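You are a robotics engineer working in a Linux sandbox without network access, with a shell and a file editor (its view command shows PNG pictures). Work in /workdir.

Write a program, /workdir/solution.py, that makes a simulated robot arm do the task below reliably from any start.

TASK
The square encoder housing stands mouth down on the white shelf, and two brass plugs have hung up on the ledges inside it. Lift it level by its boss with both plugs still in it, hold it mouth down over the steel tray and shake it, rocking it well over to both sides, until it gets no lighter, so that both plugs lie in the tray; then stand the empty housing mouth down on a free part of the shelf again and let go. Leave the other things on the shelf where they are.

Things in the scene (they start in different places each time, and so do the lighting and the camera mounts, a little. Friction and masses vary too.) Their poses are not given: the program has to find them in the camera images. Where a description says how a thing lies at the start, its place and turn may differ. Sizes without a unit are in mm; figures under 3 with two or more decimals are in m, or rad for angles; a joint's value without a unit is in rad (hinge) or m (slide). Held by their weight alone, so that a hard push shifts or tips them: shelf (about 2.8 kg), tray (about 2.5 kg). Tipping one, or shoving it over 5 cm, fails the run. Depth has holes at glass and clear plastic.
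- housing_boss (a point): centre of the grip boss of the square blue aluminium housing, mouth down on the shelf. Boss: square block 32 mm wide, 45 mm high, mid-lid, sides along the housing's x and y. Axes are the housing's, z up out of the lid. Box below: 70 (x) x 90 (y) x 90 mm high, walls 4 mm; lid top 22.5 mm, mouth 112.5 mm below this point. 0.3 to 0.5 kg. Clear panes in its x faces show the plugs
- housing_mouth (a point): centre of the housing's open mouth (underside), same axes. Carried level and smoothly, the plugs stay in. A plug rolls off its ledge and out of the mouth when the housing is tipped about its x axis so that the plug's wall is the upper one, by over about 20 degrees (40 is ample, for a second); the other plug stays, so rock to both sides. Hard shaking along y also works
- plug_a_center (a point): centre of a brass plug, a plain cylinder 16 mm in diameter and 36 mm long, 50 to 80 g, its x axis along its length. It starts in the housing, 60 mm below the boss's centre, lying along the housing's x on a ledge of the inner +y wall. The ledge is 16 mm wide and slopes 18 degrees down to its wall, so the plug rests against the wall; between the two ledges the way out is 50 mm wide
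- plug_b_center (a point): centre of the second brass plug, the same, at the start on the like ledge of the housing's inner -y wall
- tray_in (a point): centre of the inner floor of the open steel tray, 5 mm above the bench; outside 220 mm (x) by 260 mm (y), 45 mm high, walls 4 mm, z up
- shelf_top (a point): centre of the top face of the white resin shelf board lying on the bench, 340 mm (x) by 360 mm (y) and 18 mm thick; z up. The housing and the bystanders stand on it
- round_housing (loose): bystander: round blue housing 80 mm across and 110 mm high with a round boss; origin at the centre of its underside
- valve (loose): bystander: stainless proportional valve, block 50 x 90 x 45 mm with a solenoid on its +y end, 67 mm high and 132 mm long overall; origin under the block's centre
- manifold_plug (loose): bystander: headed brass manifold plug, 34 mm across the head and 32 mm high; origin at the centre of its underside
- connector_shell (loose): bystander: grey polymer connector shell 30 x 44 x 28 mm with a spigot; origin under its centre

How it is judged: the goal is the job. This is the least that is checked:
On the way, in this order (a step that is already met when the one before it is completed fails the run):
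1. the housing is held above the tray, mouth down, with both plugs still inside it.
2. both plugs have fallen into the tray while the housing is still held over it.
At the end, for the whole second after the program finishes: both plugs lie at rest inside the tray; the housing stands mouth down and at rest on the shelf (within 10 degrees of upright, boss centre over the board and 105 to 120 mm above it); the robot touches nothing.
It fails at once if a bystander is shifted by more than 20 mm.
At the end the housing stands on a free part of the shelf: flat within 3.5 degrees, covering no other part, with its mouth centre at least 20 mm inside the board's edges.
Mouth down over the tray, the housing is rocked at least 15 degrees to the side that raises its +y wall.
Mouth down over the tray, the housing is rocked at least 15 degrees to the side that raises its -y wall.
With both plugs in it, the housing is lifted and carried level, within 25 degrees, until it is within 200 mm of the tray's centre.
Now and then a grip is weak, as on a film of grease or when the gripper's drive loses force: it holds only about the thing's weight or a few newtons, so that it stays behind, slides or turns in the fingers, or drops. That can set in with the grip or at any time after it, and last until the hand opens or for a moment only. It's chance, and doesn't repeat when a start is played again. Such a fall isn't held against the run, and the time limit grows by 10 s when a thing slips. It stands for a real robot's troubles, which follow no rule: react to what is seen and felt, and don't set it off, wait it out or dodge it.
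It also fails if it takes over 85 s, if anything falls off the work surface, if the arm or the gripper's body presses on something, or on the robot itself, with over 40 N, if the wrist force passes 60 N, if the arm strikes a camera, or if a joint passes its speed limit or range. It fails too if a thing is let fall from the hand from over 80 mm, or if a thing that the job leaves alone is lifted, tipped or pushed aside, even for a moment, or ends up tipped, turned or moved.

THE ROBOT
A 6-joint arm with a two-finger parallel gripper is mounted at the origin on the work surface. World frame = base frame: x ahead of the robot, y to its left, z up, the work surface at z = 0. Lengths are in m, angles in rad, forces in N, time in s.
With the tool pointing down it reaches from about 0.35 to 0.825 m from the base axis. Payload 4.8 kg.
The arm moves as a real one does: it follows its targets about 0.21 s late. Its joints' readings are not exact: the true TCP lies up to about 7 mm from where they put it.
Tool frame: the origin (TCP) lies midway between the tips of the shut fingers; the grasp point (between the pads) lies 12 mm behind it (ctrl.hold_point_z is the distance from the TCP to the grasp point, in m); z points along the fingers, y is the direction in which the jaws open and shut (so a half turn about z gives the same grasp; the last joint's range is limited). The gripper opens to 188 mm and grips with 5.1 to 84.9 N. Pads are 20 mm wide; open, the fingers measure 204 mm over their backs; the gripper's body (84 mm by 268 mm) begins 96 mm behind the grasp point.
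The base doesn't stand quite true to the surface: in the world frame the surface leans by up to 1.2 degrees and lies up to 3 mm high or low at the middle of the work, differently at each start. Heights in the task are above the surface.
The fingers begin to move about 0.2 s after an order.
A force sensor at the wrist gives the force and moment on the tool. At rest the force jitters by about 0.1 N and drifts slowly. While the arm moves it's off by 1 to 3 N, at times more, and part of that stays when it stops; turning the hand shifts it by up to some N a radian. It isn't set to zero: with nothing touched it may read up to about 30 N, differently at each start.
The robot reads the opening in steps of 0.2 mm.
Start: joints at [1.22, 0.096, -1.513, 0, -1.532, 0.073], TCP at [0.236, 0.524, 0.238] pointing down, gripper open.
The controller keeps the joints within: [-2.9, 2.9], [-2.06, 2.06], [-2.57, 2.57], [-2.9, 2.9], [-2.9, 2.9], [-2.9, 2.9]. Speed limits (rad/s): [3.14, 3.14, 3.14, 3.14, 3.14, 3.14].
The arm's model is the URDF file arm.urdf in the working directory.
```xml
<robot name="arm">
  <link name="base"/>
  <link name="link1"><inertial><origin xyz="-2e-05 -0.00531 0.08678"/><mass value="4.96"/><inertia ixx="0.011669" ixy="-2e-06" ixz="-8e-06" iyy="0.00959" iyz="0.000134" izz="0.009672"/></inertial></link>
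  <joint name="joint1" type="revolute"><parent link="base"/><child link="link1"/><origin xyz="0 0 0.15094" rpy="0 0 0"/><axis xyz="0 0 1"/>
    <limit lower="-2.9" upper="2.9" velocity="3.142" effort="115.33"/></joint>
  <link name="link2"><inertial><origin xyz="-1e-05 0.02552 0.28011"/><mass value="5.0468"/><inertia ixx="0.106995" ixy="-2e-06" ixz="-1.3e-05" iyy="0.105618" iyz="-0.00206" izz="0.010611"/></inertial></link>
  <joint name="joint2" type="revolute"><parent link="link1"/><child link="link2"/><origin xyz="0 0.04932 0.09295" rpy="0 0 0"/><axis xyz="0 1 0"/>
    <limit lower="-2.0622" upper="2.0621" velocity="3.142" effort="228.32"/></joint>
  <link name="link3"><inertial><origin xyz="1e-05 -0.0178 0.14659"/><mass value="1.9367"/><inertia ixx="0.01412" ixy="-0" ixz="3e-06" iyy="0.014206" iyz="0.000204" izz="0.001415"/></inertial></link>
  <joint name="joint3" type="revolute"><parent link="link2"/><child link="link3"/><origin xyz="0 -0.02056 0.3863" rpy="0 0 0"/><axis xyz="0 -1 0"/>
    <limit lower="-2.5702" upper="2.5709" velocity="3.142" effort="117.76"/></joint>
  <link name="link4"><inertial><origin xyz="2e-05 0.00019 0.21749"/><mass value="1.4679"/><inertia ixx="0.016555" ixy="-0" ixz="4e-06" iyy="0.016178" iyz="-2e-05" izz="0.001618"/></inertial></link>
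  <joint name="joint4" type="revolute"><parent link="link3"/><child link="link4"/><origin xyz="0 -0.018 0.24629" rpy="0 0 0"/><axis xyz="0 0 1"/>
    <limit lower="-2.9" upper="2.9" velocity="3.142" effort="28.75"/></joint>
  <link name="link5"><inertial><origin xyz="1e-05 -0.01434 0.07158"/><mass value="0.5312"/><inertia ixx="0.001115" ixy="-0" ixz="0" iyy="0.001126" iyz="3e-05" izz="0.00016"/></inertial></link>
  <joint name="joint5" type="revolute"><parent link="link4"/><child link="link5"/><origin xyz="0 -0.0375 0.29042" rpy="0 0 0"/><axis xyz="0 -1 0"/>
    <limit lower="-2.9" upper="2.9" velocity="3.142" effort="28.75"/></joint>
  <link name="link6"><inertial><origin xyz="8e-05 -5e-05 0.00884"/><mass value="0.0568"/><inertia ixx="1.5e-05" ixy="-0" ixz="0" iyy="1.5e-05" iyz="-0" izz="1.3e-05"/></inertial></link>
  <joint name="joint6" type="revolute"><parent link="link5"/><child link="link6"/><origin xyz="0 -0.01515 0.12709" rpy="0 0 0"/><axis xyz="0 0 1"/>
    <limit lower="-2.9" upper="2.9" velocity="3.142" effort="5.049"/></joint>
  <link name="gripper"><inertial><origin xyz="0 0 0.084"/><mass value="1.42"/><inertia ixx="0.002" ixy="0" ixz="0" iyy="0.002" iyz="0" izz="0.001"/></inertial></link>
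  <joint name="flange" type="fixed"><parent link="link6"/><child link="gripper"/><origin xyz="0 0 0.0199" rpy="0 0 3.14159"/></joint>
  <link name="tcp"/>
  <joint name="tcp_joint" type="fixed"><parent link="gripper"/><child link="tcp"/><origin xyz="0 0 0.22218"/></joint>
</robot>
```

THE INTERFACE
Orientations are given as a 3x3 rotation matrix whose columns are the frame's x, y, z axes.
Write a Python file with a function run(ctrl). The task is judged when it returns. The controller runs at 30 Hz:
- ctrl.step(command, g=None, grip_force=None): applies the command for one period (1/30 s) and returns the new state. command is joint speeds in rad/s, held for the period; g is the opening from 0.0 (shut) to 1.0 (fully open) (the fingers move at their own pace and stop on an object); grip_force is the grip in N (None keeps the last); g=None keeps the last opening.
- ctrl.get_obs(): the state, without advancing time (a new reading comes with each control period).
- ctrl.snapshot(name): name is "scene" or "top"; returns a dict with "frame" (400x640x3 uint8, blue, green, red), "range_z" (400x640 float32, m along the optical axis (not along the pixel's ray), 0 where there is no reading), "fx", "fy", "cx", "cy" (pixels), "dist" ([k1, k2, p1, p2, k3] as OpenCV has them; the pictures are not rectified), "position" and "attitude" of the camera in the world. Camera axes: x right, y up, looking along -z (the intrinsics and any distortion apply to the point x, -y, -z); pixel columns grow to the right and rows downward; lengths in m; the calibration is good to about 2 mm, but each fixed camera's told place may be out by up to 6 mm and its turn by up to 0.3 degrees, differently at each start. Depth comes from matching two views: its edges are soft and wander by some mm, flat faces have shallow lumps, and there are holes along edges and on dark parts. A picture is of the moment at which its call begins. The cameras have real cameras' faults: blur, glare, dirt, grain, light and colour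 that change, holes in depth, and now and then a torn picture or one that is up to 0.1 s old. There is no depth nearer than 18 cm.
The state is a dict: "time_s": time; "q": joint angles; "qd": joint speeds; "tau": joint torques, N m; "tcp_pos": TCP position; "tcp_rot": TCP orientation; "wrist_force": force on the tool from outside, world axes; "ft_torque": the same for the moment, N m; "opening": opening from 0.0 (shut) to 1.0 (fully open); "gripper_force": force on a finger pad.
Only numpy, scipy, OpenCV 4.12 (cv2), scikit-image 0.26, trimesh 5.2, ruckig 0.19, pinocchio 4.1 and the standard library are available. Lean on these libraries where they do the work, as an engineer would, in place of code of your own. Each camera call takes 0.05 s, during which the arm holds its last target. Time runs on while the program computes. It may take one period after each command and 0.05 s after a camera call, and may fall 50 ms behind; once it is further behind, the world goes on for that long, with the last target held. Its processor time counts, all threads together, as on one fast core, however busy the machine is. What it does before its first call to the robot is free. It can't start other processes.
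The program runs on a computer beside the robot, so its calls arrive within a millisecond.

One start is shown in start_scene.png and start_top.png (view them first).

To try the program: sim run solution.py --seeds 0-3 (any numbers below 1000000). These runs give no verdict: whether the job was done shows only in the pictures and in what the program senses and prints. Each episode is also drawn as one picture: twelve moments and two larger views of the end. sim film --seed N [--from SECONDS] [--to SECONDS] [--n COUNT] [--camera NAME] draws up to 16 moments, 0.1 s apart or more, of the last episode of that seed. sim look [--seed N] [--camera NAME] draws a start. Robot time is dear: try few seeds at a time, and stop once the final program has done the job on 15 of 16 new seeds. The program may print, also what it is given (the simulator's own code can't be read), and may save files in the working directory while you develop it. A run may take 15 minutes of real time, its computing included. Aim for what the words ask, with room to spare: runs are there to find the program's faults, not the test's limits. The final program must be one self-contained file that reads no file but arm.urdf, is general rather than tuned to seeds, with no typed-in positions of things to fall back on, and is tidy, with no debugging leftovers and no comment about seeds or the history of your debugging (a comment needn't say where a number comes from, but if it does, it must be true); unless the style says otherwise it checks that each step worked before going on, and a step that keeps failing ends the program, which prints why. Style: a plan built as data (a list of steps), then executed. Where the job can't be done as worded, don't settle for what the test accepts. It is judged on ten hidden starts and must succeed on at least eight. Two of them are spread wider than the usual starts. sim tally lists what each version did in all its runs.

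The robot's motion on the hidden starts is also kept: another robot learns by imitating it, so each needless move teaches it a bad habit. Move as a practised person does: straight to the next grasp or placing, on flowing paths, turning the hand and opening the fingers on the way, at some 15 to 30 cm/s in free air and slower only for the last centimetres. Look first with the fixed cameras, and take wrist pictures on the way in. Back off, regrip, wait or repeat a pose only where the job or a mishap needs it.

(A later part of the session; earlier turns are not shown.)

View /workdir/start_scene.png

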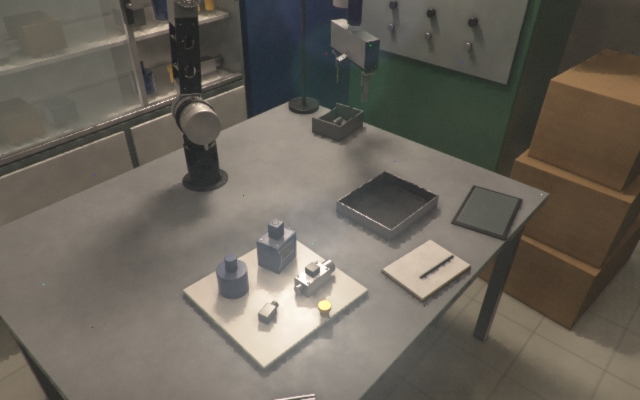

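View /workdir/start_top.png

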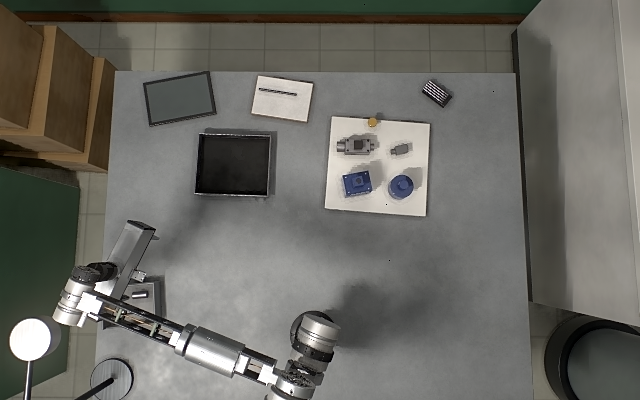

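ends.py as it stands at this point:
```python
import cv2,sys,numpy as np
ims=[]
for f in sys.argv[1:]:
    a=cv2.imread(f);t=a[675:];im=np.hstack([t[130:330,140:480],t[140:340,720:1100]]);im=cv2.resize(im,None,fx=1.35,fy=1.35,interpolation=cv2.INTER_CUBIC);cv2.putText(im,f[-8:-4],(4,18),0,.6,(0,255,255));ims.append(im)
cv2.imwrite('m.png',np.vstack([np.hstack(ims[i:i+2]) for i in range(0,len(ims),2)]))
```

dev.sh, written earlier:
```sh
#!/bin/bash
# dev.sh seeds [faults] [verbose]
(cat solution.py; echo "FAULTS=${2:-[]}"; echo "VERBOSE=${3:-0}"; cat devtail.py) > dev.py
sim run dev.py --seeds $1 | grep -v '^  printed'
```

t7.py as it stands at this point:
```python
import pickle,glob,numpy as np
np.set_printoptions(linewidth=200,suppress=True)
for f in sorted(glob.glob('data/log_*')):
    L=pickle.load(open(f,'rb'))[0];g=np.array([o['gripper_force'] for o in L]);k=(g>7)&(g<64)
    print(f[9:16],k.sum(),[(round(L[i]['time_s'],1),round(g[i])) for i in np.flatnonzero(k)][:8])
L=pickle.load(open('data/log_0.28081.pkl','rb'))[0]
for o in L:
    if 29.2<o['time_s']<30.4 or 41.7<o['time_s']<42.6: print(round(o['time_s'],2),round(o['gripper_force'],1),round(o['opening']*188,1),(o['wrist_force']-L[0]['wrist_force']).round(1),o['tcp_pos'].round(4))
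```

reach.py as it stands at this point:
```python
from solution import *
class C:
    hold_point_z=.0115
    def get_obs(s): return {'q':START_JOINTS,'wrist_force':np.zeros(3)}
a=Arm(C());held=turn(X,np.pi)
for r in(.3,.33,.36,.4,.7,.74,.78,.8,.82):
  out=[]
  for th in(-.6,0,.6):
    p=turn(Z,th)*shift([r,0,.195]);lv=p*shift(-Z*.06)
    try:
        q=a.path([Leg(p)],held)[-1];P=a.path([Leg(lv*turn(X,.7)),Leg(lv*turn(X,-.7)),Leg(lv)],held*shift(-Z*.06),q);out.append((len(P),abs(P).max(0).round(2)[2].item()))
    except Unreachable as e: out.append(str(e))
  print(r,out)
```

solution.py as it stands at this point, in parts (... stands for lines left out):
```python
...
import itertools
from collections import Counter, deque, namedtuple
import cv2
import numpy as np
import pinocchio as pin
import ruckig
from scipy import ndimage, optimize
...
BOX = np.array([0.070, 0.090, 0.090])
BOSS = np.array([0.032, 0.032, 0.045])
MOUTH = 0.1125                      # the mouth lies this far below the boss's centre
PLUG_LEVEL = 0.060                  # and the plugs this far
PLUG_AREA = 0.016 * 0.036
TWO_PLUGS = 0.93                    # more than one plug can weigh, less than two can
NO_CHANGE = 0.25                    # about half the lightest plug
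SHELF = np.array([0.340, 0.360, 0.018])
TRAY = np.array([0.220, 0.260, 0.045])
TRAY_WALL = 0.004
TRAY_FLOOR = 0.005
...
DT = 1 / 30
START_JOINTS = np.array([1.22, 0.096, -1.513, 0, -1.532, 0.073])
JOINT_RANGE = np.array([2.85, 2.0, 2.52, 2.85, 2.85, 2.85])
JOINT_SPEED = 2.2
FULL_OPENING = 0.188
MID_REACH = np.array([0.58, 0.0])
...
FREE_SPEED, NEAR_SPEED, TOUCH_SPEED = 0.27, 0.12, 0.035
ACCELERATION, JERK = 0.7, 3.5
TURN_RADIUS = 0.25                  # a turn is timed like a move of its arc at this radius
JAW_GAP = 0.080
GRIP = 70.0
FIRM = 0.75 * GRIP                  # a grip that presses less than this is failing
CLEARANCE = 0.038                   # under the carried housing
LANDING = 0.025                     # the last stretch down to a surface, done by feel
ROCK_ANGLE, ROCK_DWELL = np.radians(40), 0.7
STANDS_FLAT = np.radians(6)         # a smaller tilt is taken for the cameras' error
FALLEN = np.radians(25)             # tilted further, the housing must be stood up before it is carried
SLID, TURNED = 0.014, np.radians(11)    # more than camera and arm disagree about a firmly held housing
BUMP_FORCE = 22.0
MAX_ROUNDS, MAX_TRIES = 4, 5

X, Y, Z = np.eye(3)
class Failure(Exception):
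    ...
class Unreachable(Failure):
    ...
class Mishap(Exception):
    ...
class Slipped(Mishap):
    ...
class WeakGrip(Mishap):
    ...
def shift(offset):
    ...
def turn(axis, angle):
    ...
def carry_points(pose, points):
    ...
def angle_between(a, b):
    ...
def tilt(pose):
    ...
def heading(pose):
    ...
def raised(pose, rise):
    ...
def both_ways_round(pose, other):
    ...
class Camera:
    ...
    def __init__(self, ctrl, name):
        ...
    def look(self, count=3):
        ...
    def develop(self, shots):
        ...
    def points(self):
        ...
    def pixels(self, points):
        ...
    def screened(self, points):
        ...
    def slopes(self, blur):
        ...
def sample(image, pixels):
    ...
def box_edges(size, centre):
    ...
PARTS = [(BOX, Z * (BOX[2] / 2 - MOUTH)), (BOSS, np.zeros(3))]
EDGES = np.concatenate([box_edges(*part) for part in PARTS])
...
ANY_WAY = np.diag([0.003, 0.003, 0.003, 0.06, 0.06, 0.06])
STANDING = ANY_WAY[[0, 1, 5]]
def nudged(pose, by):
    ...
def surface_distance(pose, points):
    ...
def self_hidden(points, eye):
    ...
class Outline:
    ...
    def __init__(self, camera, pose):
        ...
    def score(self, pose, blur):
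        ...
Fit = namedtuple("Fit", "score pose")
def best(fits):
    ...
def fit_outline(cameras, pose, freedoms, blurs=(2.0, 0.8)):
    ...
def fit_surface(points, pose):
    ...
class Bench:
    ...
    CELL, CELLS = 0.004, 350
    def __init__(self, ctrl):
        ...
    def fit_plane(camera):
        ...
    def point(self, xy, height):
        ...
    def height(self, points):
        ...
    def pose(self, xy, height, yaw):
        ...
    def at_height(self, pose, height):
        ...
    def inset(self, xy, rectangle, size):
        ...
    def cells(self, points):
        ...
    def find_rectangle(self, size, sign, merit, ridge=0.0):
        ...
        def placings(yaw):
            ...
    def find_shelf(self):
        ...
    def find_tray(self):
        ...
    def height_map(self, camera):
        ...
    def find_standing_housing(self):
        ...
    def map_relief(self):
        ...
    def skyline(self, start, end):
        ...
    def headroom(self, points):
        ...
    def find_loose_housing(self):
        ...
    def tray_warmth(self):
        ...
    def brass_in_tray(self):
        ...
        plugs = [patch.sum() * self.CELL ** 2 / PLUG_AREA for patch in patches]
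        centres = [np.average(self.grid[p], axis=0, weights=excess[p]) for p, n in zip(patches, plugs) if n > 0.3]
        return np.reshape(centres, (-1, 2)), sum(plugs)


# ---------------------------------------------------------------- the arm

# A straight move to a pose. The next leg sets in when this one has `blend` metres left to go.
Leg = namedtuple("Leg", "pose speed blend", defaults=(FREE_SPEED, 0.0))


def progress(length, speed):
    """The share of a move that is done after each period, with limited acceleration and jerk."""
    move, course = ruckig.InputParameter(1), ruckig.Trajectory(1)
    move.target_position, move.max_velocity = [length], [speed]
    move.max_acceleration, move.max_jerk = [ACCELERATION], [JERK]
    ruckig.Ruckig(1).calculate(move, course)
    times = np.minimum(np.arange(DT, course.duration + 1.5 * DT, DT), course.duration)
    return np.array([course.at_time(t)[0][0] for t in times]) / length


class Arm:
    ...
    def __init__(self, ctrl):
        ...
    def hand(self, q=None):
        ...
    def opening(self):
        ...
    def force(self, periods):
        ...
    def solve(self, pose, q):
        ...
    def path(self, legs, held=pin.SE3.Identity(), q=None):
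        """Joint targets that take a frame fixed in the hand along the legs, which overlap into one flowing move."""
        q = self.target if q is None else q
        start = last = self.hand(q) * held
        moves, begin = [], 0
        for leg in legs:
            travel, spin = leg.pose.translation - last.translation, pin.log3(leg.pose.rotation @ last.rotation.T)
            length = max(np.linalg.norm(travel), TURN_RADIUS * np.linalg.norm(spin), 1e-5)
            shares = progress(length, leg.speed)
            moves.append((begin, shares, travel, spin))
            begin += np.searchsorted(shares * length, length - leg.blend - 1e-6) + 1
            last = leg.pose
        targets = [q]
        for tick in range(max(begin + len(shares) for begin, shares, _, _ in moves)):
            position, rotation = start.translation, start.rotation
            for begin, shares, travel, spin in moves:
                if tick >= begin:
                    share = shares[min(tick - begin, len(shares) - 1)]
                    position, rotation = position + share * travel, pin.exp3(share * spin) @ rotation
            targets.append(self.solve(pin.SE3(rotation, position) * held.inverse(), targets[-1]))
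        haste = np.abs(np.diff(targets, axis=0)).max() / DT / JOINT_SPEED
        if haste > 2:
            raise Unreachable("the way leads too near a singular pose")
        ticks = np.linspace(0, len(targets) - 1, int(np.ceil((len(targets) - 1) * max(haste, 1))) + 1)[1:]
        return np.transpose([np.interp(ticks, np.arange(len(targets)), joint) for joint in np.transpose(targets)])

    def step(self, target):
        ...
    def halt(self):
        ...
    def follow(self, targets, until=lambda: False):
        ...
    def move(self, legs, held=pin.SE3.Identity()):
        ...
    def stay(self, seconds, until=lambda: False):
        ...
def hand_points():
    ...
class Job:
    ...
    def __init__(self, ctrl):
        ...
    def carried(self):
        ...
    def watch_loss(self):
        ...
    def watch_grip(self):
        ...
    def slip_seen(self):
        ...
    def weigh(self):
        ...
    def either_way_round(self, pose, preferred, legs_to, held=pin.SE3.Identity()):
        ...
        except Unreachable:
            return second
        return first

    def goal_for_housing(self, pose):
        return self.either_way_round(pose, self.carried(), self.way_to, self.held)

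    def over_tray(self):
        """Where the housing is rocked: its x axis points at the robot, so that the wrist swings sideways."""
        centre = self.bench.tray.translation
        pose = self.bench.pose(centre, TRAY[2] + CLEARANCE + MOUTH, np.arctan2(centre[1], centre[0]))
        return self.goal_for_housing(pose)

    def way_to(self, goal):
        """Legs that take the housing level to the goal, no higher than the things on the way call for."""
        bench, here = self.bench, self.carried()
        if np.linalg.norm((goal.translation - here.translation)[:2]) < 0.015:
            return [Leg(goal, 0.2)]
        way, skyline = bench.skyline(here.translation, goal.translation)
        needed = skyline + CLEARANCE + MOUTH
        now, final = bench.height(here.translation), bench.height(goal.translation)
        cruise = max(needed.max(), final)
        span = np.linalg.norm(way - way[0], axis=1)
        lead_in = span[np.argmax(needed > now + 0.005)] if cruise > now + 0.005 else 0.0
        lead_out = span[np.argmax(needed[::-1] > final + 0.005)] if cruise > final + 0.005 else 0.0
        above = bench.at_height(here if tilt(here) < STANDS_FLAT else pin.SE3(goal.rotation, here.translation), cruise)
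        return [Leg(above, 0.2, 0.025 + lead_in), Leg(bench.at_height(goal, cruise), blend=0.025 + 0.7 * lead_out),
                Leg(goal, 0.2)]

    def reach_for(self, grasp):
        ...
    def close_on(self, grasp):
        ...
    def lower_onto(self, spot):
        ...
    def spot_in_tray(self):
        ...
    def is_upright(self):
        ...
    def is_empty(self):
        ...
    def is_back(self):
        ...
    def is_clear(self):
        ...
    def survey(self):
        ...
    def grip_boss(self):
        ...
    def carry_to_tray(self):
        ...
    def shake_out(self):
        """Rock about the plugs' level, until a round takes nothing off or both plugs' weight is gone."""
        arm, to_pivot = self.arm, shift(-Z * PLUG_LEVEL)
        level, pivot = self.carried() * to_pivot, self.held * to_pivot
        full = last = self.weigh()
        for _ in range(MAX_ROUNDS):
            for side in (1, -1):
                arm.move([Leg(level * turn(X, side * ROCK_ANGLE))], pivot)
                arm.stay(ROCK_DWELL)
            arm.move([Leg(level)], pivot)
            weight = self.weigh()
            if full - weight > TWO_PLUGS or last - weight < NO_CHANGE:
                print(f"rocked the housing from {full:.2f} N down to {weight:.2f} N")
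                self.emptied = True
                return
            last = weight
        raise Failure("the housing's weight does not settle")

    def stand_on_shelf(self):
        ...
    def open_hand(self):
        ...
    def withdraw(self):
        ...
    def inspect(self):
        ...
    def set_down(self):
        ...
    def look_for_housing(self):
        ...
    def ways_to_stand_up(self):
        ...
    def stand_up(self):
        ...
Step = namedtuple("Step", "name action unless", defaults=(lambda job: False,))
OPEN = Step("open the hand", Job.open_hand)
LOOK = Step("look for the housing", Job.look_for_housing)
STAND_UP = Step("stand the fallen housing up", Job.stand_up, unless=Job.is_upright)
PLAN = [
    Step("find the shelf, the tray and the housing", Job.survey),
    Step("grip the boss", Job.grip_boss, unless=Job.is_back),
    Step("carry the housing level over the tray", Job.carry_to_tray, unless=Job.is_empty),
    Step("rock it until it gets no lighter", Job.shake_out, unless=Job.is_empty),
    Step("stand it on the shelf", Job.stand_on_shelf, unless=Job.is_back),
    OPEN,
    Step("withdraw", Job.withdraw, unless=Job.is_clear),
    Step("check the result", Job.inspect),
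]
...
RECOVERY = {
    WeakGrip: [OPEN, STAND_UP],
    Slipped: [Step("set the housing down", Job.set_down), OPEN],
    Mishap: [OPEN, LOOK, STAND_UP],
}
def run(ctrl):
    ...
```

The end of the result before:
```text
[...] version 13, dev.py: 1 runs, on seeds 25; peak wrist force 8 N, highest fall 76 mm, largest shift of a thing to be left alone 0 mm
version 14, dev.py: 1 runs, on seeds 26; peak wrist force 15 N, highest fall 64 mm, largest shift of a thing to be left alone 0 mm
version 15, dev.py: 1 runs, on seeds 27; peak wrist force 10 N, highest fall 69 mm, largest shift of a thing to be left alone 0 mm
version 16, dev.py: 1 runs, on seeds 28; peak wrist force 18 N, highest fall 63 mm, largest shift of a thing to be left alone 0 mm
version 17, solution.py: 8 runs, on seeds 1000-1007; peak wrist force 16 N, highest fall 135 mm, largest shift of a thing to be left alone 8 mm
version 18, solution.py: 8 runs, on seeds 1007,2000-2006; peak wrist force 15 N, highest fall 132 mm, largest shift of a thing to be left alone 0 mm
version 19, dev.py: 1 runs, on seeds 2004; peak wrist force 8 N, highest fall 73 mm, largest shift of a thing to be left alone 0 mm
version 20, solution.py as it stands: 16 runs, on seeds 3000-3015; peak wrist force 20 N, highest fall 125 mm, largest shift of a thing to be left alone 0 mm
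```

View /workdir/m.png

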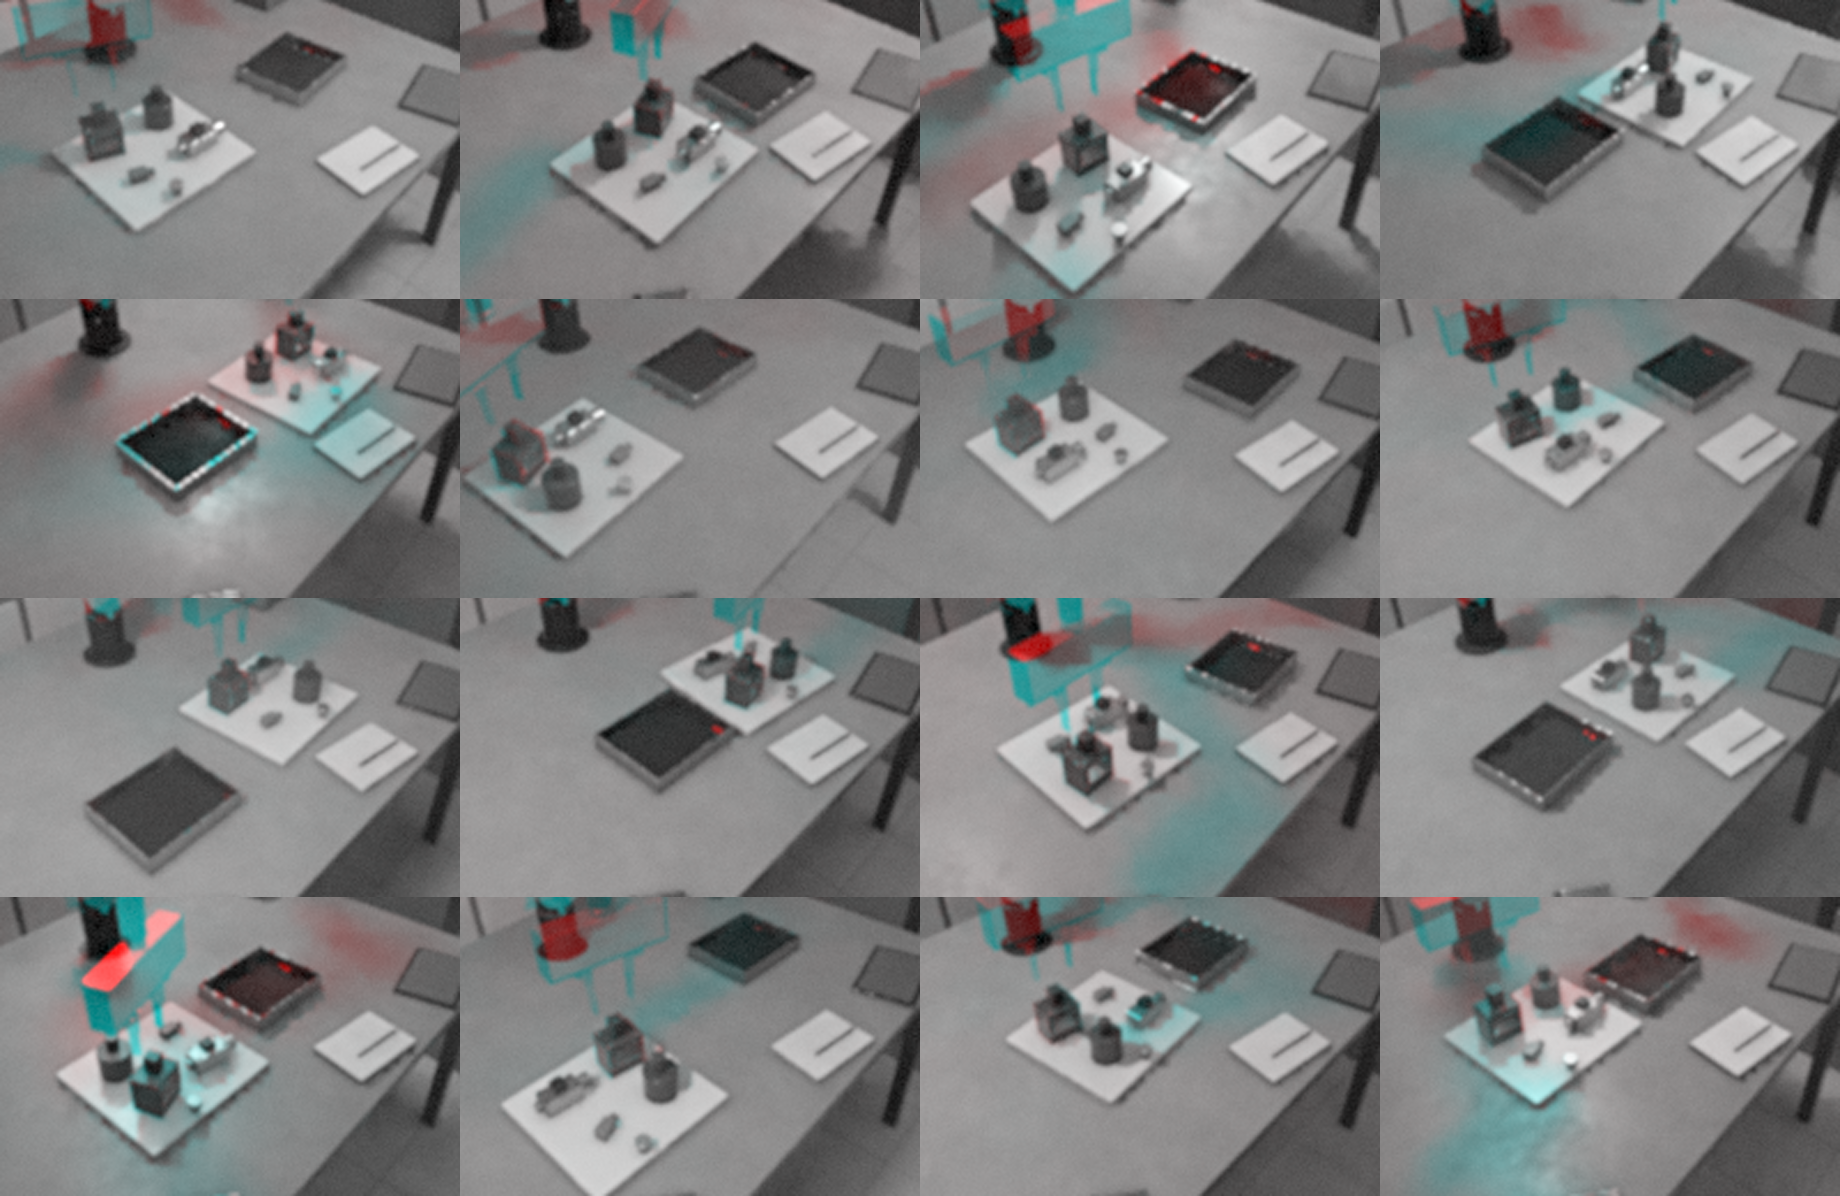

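```bash
cd /workdir; sim tally dev.py | cut -c1-170; cat > plug2d.py <<'E'
import numpy as np,ruckig,pickle,glob
from scipy import signal
h=2e-4
def prof(a0,a1,w,al,j):
    i=ruckig.InputParameter(1);i.current_position=[a0];i.target_position=[a1];i.max_velocity=[w];i.max_acceleration=[al];i.max_jerk=[j];t=ruckig.Trajectory(1);ruckig.Ruckig(1).calculate(i,t)
    T=np.arange(0,t.duration+1,.005);x=np.interp(np.arange(0,T[-1],h),T,[t.at_time(min(s,t.duration))[0][0] for s in T]);a=np.exp(-h/.12)
    return signal.lfilter([1-a],[1,-a],x-a0)+a0
def sim(th,piv=.0525):
    s=np.radians(18);r=.008;g=9.81;w=np.gradient(th,h);d=v=0;L=.0058;edge=np.array([.025,.0467-piv]);i=0
    R=lambda a:np.array([[np.cos(a),-np.sin(a)],[np.sin(a),np.cos(a)]])
    while d<L:
        v=max(0,v+h*2/3*g*np.sin(th[i]-s)) if d>0 or th[i]>s else 0;d+=v*h;i+=1
    ph=-s;pv=v/r
    while g*np.cos(ph+th[i])>r*(pv+w[i])**2: pv+=h*2/3*g/r*np.sin(ph+th[i]);ph+=pv*h;i+=1
    p=R(th[i])@(edge+r*np.array([-np.sin(ph),np.cos(ph)]));V=R(th[i])@(r*pv*np.array([-np.cos(ph),-np.sin(ph)]))+w[i]*np.array([-p[1],p[0]]);z0=p[1];t0=th[i];best=9
    while p[1]>-.09:
        V[1]-=g*h;p=p+V*h;i+=1;q=R(-th[i])@p+[0,piv];gap=np.hypot(q[0]+.041,min(q[1],0))-r;best=min(best,gap)
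        if gap<0: return 'release %.0f hit at %.0fdeg, %.0f mm above mouth, fell %.0f, %.0f below pivot'%(np.degrees(t0),np.degrees(th[i]),q[1]*1e3,(z0-p[1])*1e3,-p[1]*1e3)
    return 'release %.0f MISS by %.1f'%(np.degrees(t0),best*1e3)
if __name__=='__main__':
  for A,w,al,j in((40,1.08,2.8,14),(40,1.6,6,40),(45,1.08,2.8,14),(45,1.5,5,30),(45,1.8,6,40),(48,1.5,5,30),(50,1.5,5,30),(50,1.8,6,40),(55,1.8,6,40)):
    a=np.radians(A);print(A,w,al,j,'|',sim(prof(0,a,w,al,j)),'|',sim(prof(-a,a,w,al,j)))
E
python plug2d.py
```

```text
versions 1-8: 30 runs
version 9, dev.py: 2 runs, on seeds 20-21; peak wrist force 8 N, highest fall 104 mm, largest shift of a thing to be left alone 7 mm
version 10, dev.py: 2 runs, on seeds 22-23; peak wrist force 14 N, highest fall 67 mm, largest shift of a thing to be left alone 0 mm
version 11, dev.py: 2 runs, on seeds 20-21; peak wrist force 15 N, highest fall 115 mm, largest shift of a thing to be left alone 7 mm
version 12, dev.py: 1 runs, on seeds 24; peak wrist force 14 N, highest fall 75 mm, largest shift of a thing to be left alone 0 mm
version 13, dev.py: 1 runs, on seeds 25; peak wrist force 8 N, highest fall 76 mm, largest shift of a thing to be left alone 0 mm
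version 14, dev.py: 1 runs, on seeds 26; peak wrist force 15 N, highest fall 64 mm, largest shift of a thing to be left alone 0 mm
version 15, dev.py: 1 runs, on seeds 27; peak wrist force 10 N, highest fall 69 mm, largest shift of a thing to be left alone 0 mm
version 16, dev.py: 1 runs, on seeds 28; peak wrist force 18 N, highest fall 63 mm, largest shift of a thing to be left alone 0 mm
version 17, solution.py: 8 runs, on seeds 1000-1007; peak wrist force 16 N, highest fall 135 mm, largest shift of a thing to be left alone 8 mm
version 18, solution.py: 8 runs, on seeds 1007,2000-2006; peak wrist force 15 N, highest fall 132 mm, largest shift of a thing to be left alone 0 mm
version 19, dev.py as it stands: 1 runs, on seeds 2004; peak wrist force 8 N, highest fall 73 mm, largest shift of a thing to be left alone 0 mm
version 20, solution.py: 16 runs, on seeds 3000-3015; peak wrist force 20 N, highest fall 125 mm, largest shift of a thing to be left alone 0 mm
40 1.08 2.8 14 | release 30 hit at 34deg, -0 mm above mouth, fell 75, 62 below pivot | release 30 hit at 35deg, -0 mm above mouth, fell 75, 62 below pivot
40 1.6 6 40 | release 32 hit at 36deg, 4 mm above mouth, fell 72, 59 below pivot | release 32 hit at 37deg, 4 mm above mouth, fell 72, 58 below pivot
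45 1.08 2.8 14 | release 30 hit at 36deg, 3 mm above mouth, fell 72, 60 below pivot | release 31 hit at 36deg, 3 mm above mouth, fell 72, 60 below pivot
45 1.5 5 30 | release 33 hit at 39deg, 8 mm above mouth, fell 69, 56 below pivot | release 33 hit at 39deg, 8 mm above mouth, fell 69, 55 below pivot
45 1.8 6 40 | release 33 hit at 39deg, 9 mm above mouth, fell 68, 54 below pivot | release 34 hit at 40deg, 10 mm above mouth, fell 68, 54 below pivot
48 1.5 5 30 | release 33 hit at 40deg, 10 mm above mouth, fell 68, 54 below pivot | release 33 hit at 40deg, 10 mm above mouth, fell 68, 54 below pivot
50 1.5 5 30 | release 33 hit at 40deg, 11 mm above mouth, fell 67, 53 below pivot | release 33 hit at 41deg, 11 mm above mouth, fell 67, 53 below pivot
50 1.8 6 40 | release 34 hit at 42deg, 13 mm above mouth, fell 66, 52 below pivot | release 35 hit at 42deg, 14 mm above mouth, fell 66, 51 below pivot
55 1.8 6 40 | release 35 hit at 43deg, 15 mm above mouth, fell 64, 50 below pivot | release 35 hit at 44deg, 16 mm above mouth, fell 64, 49 below pivot
```

```bash
cd /workdir; cp solution.py old/solution_v20.py; python - <<'E'
s=open('solution.py').read()
def rep(a,b):
    global s
    assert s.count(a)==1,(s.count(a),a)
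    s=s.replace(a,b)
def between(a,b,new):
    global s
    i=s.index(a);j=s.index(b,i);s=s[:i]+new+s[j:]
rep("ROCK_ANGLE, ROCK_DWELL = np.radians(40), 0.7\n","""# Rocked this far and this briskly, a plug drops onto the housing's lower wall, which breaks its fall.
ROCK_ANGLE, ROCK_SPEED, ROCK_VIGOUR = np.radians(47), 0.4, 2.0
ROCK_DWELL = 0.7
""")
rep('''# A straight move to a pose. The next leg sets in when this one has `blend` metres left to go.
Leg = namedtuple("Leg", "pose speed blend", defaults=(FREE_SPEED, 0.0))''','''# A straight move to a pose. The next leg sets in when this one has `blend` metres left to go.
# `vigour` scales its acceleration.
Leg = namedtuple("Leg", "pose speed blend vigour", defaults=(FREE_SPEED, 0.0, 1.0))''')
rep("def progress(length, speed):","def progress(length, leg):")
rep("[length], [speed]","[length], [leg.speed]")
rep("[ACCELERATION], [JERK]","[ACCELERATION * leg.vigour], [JERK * leg.vigour ** 2]")
rep("progress(length, leg.speed)","progress(length, leg)")
rep("arm.move([Leg(level * turn(X, side * ROCK_ANGLE))], pivot)","arm.move([Leg(level * turn(X, side * ROCK_ANGLE), ROCK_SPEED, vigour=ROCK_VIGOUR)], pivot)")
between("    def over_tray","    def way_to",'''    def over_tray(self):
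        """Where the housing is rocked: its x axis points at the robot, so that the wrist swings sideways.

        That is the tray's centre, or a little off it if the gripper's body would dip near something there.
        """
        bench, hull = self.bench, carry_points(self.held.inverse(), hand_points()) + Z * PLUG_LEVEL
        swept = np.concatenate([carry_points(turn(X, a), hull) for a in np.linspace(-ROCK_ANGLE, ROCK_ANGLE, 15)])
        centre = bench.tray.translation
        middle = bench.pose(centre, TRAY[2] + CLEARANCE + MOUTH, np.arctan2(centre[1], centre[0]))
        poses = [middle * shift(Y * aside) for aside in (0, 0.015, -0.015, 0.03, -0.03)]
        room = [min(bench.headroom(carry_points(pose, swept - Z * PLUG_LEVEL)), 0.03) for pose in poses]
        return self.goal_for_housing(poses[np.argmax(room)])

''')
open('solution.py','w').write(s)
E
awk 'length>120' solution.py
python -c "
from plug2d import *
for A in(42,44,47,50):
  a=np.radians(A);print(A,sim(prof(0,a,1.6,5.6,56)),'|',sim(prof(-a,a,1.6,5.6,56)))"
sed -i 's/Leg(lv\*turn(X,.7)),Leg(lv\*turn(X,-.7))/Leg(lv*turn(X,ROCK_ANGLE),ROCK_SPEED,0,2),Leg(lv*turn(X,-ROCK_ANGLE),ROCK_SPEED,0,2)/; s/abs(P).max(0).round(2)\[2\].item()/abs(P).max(0).round(2).tolist(),(abs(np.diff(P,axis=0)).max()*30).round(2).item()/; s/for th in(-.6,0,.6)/for th in(0,)/' reach.py; python reach.py
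cat > t10.py <<'E'
from solution import *
import pickle,glob
class Fake:
    hold_point_z=.0115
    def __init__(s,P): s.P=P;s.i=0
    def snapshot(s,n): s.i+=1;return s.P[s.i-1][3]
    def get_obs(s): return s.P[0][2]
out=[]
for f in sorted(glob.glob('data/log_*')):
    j=Job(Fake(pickle.load(open(f,'rb'))[1]));j.survey();j.held=turn(X,np.pi);j.goal_for_housing=lambda p:p;p=j.over_tray()
    r=min(j.bench.headroom(carry_points(p*shift(-Z*.06)*turn(X,a)*shift(Z*.06)*j.held,hand_points())) for a in np.linspace(-ROCK_ANGLE,ROCK_ANGLE,41))
    out.append((round(r*1e3),round(1e3*np.linalg.norm((p.translation-j.bench.tray.translation)[:2]))))
print(sorted(out))
E
python t10.py
```

```text
42 release 32 hit at 38deg, 6 mm above mouth, fell 71, 57 below pivot | release 33 hit at 38deg, 7 mm above mouth, fell 70, 56 below pivot
44 release 33 hit at 39deg, 8 mm above mouth, fell 69, 55 below pivot | release 33 hit at 39deg, 9 mm above mouth, fell 69, 55 below pivot
47 release 33 hit at 40deg, 10 mm above mouth, fell 68, 54 below pivot | release 34 hit at 40deg, 11 mm above mouth, fell 67, 53 below pivot
50 release 34 hit at 41deg, 12 mm above mouth, fell 66, 52 below pivot | release 34 hit at 41deg, 13 mm above mouth, fell 66, 52 below pivot
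0.3 [(114, [0.88, 0.67, 2.24, 0.6, 1.8, 0.93], 2.19)]
0.33 [(111, [0.82, 0.57, 2.19, 0.62, 1.78, 0.9], 2.08)]
0.36 [(111, [0.78, 0.48, 2.13, 0.64, 1.75, 0.86], 1.97)]
0.4 [(111, [0.72, 0.36, 2.05, 0.66, 1.73, 0.82], 1.83)]
0.7 [(111, [0.45, 0.67, 1.23, 0.76, 1.72, 0.53], 1.6)]
0.74 [(111, [0.43, 0.78, 1.07, 0.77, 1.75, 0.48], 1.6)]
0.78 [(111, [0.41, 0.9, 0.89, 0.78, 1.78, 0.42], 1.6)]
0.8 [(111, [0.4, 0.97, 0.79, 0.79, 1.81, 0.38], 1.6)]
0.82 [(111, [0.39, 1.06, 0.67, 0.8, 1.84, 0.34], 1.61)]
[(86, 0), (89, 0), (92, 0), (99, 0), (110, 0), (125, 0), (125, 0), (125, 0), (125, 0), (125, 0), (125, 0), (126, 0), (126, 0), (127, 0), (127, 0), (127, 0), (127, 0), (127, 0), (127, 0), (127, 0), (127, 0), (127, 0), (127, 0), (127, 0), (127, 0), (127, 0)]
```

```bash
cd /workdir; md5sum solution.py; sim run solution.py --seeds 4000-4007 | grep -v -E '^  printed|drawn'; sim tally | tail -1; python ends.py pics/film_*_400?.png
```

View /workdir/m.png

```text
1a4913580127816fda578411553921e0  solution.py
seed 4000: ran (22.27 s, 0.63 s of it while the program computed)
  peaks (forces smoothed over 0.04 s; joint_speed as a share of its limit): {'wrist_N': 13.34, 'joint_speed': 0.49}
    rocked the housing from 6.14 N down to 4.81 N
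    the housing stands on the shelf; brass seen in the tray: 1.7 plugs' worth
    done
seed 4001: ran (22.09 s, 0.53 s of it while the program computed)
  peaks (forces smoothed over 0.04 s; joint_speed as a share of its limit): {'wrist_N': 16.75, 'joint_speed': 0.51}
    rocked the housing from 5.28 N down to 4.12 N
    the housing stands on the shelf; brass seen in the tray: 2.8 plugs' worth
    done
seed 4002: ran (25.93 s, 0.73 s of it while the program computed)
  peaks (forces smoothed over 0.04 s; joint_speed as a share of its limit): {'wrist_N': 8.74, 'joint_speed': 0.5}
    rocked the housing from 4.93 N down to 3.45 N
    the housing stands on the shelf; brass seen in the tray: 1.5 plugs' worth
    done
seed 4003: ran (23.17 s, 1.0 s of it while the program computed)
  peaks (forces smoothed over 0.04 s; joint_speed as a share of its limit): {'wrist_N': 12.0, 'joint_speed': 0.5}
    rocked the housing from 5.53 N down to 4.34 N
    the housing stands on the shelf; brass seen in the tray: 1.4 plugs' worth
    done
seed 4004: ran (22.02 s, 0.89 s of it while the program computed)
  peaks (forces smoothed over 0.04 s; joint_speed as a share of its limit): {'wrist_N': 13.22, 'joint_speed': 0.51}
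    rocked the housing from 4.19 N down to 3.18 N
    the housing stands on the shelf; brass seen in the tray: 1.1 plugs' worth
    stopped at 'check the result': fewer than two plugs are to be seen in the tray
seed 4005: ran (32.87 s, 1.38 s of it while the program computed)
  peaks (forces smoothed over 0.04 s; joint_speed as a share of its limit): {'wrist_N': 16.16, 'joint_speed': 0.5}
    rock it until it gets no lighter: the housing has moved in the fingers
    grip the boss: the fingers have closed to 0 mm, not on the boss
    rocked the housing from 5.28 N down to 4.04 N
    the housing stands on the shelf; brass seen in the tray: 1.9 plugs' worth
    done
seed 4006: ran (21.56 s, 0.59 s of it while the program computed)
  peaks (forces smoothed over 0.04 s; joint_speed as a share of its limit): {'wrist_N': 14.82, 'joint_speed': 0.5}
    rocked the housing from 6.23 N down to 5.16 N
    the housing stands on the shelf; brass seen in the tray: 2.3 plugs' worth
    done
seed 4007: ran (23.08 s, 0.72 s of it while the program computed)
  peaks (forces smoothed over 0.04 s; joint_speed as a share of its limit): {'wrist_N': 12.88, 'joint_speed': 0.5}
    rocked the housing from 5.33 N down to 4.21 N
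    the housing stands on the shelf; brass seen in the tray: 2.1 plugs' worth
    done
8 run
version 21, solution.py as it stands: 8 runs, on seeds 4000-4007; peak wrist force 17 N, highest fall 77 mm, largest shift of a thing to be left alone 0 mm
```

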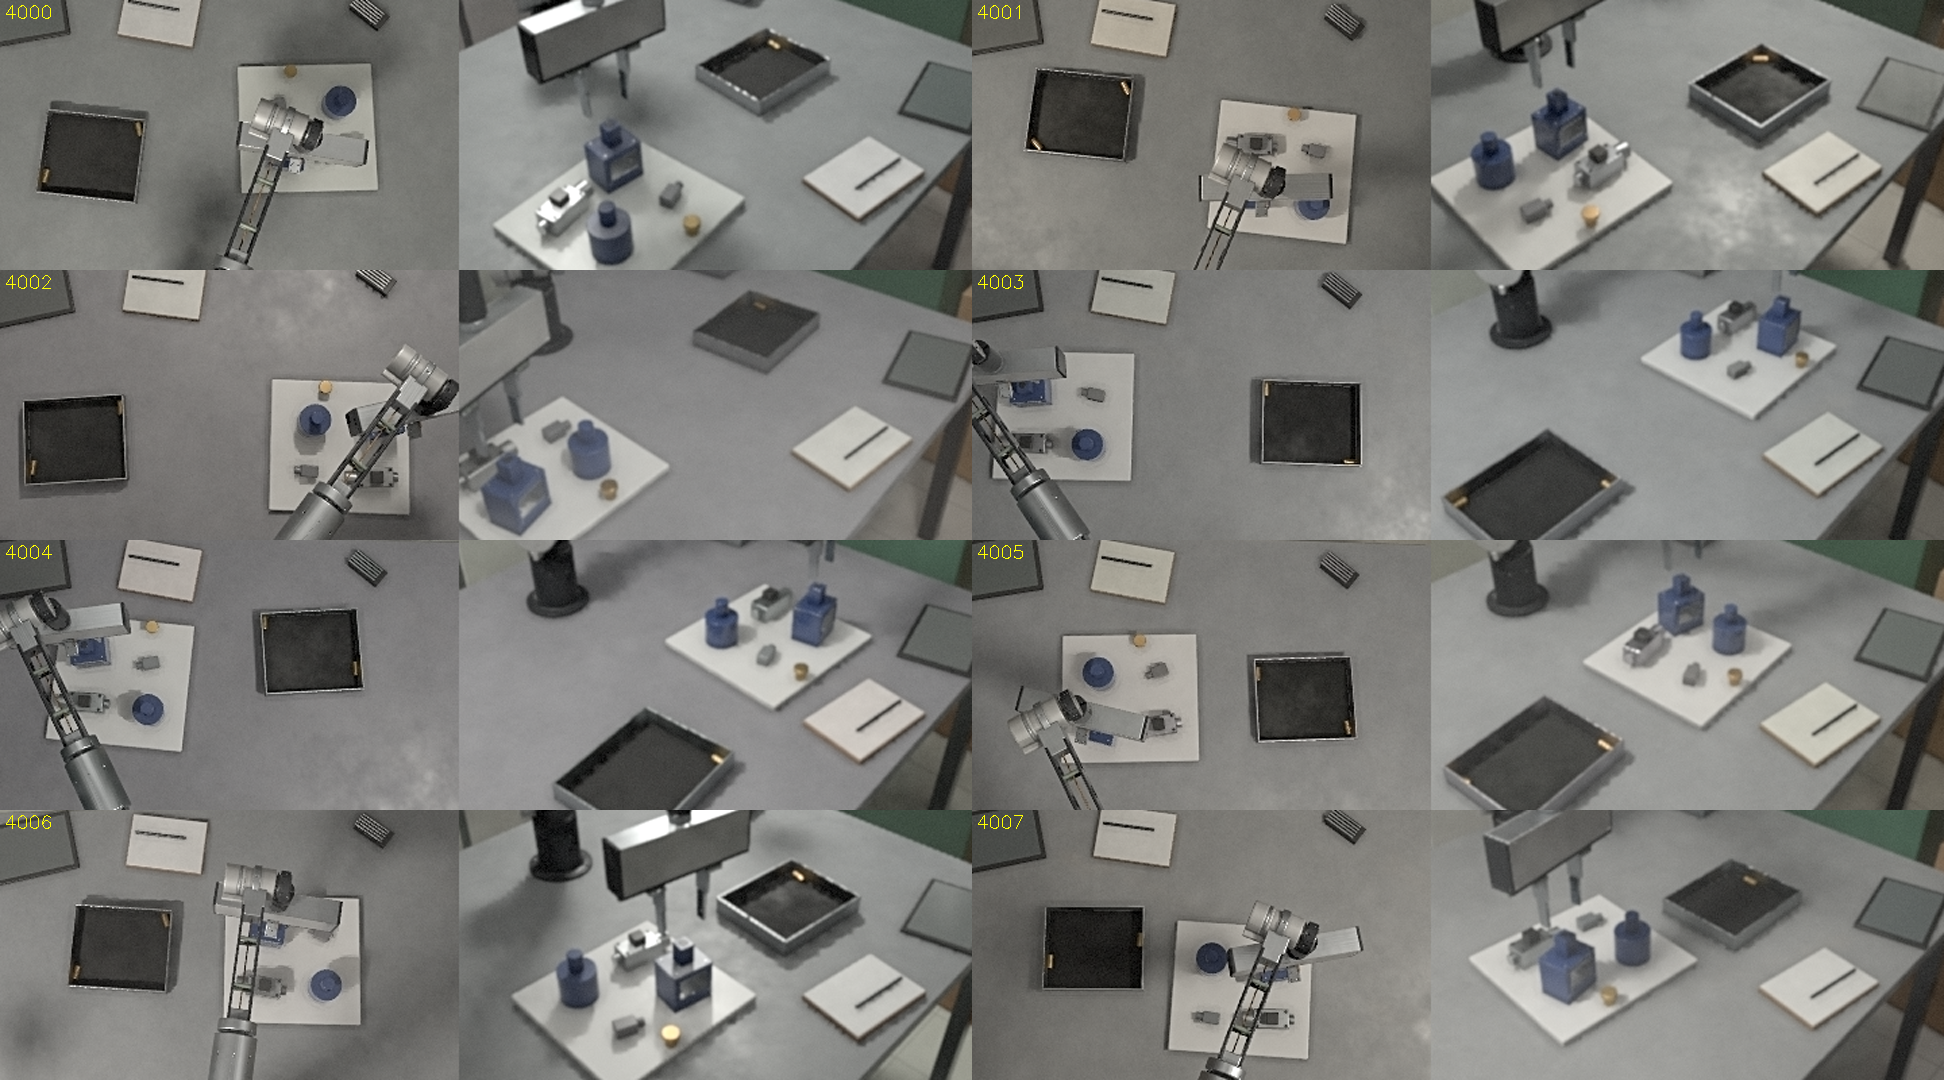

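```bash
cd /workdir; cp $(sim film --seed 4005 --from 5 --to 14 --n 16 | cut -d' ' -f2) s.png; ./dev.sh 4005 [] 1;  python inhand.py $(ls -t data/log_* | head -1) >o.txt; cat o.txt; cp s.png s2.png; cp $(ls -t pics/part_*4005.png | head -1) s.png
```

View /workdir/s.png

View /workdir/s2.png

```text
seed 4005: ran (21.71 s, 0.64 s of it while the program computed)
  peaks (forces smoothed over 0.04 s; joint_speed as a share of its limit): {'wrist_N': 14.06, 'joint_speed': 0.5}
      0.0 survey 
      0.9 grip_boss (array([0.402, 0.185, 0.129]), 1)
      4.3 carry_to_tray (array([0.402, 0.185, 0.129]), 1)
      7.7 shake_out (array([0.402, 0.185, 0.129]), 1)
    rocked the housing from 5.37 N down to 4.11 N
      14.2 stand_on_shelf (array([0.402, 0.185, 0.129]), 1)
      18.3 open_hand (array([0.402, 0.185, 0.129]), 1)
      18.7 withdraw (array([0.402, 0.185, 0.129]), 1)
      19.7 inspect (array([0.402, 0.185, 0.129]), 1)
    the housing stands on the shelf; brass seen in the tray: 1.9 plugs' worth
    done
    id 0.25295
seed 4005 drawn, picture: /workdir/pics/film_83_4005.png
1 run
data/log_0.25295.pkl calib [-0.7 -1.3 -0. ] 0.239
   8.0 [(0.259, [0.0, -9.0, 1.0], 3), (0.259, [0.0, -9.0, 1.0], 3), (0.258, [0.0, -9.0, 2.0], 3)]
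   13.9 [(0.254, [0.0, -9.0, -1.0], 1), (0.254, [0.0, -9.0, -1.0], 1), (0.254, [0.0, -9.0, -1.0], 1)]
```

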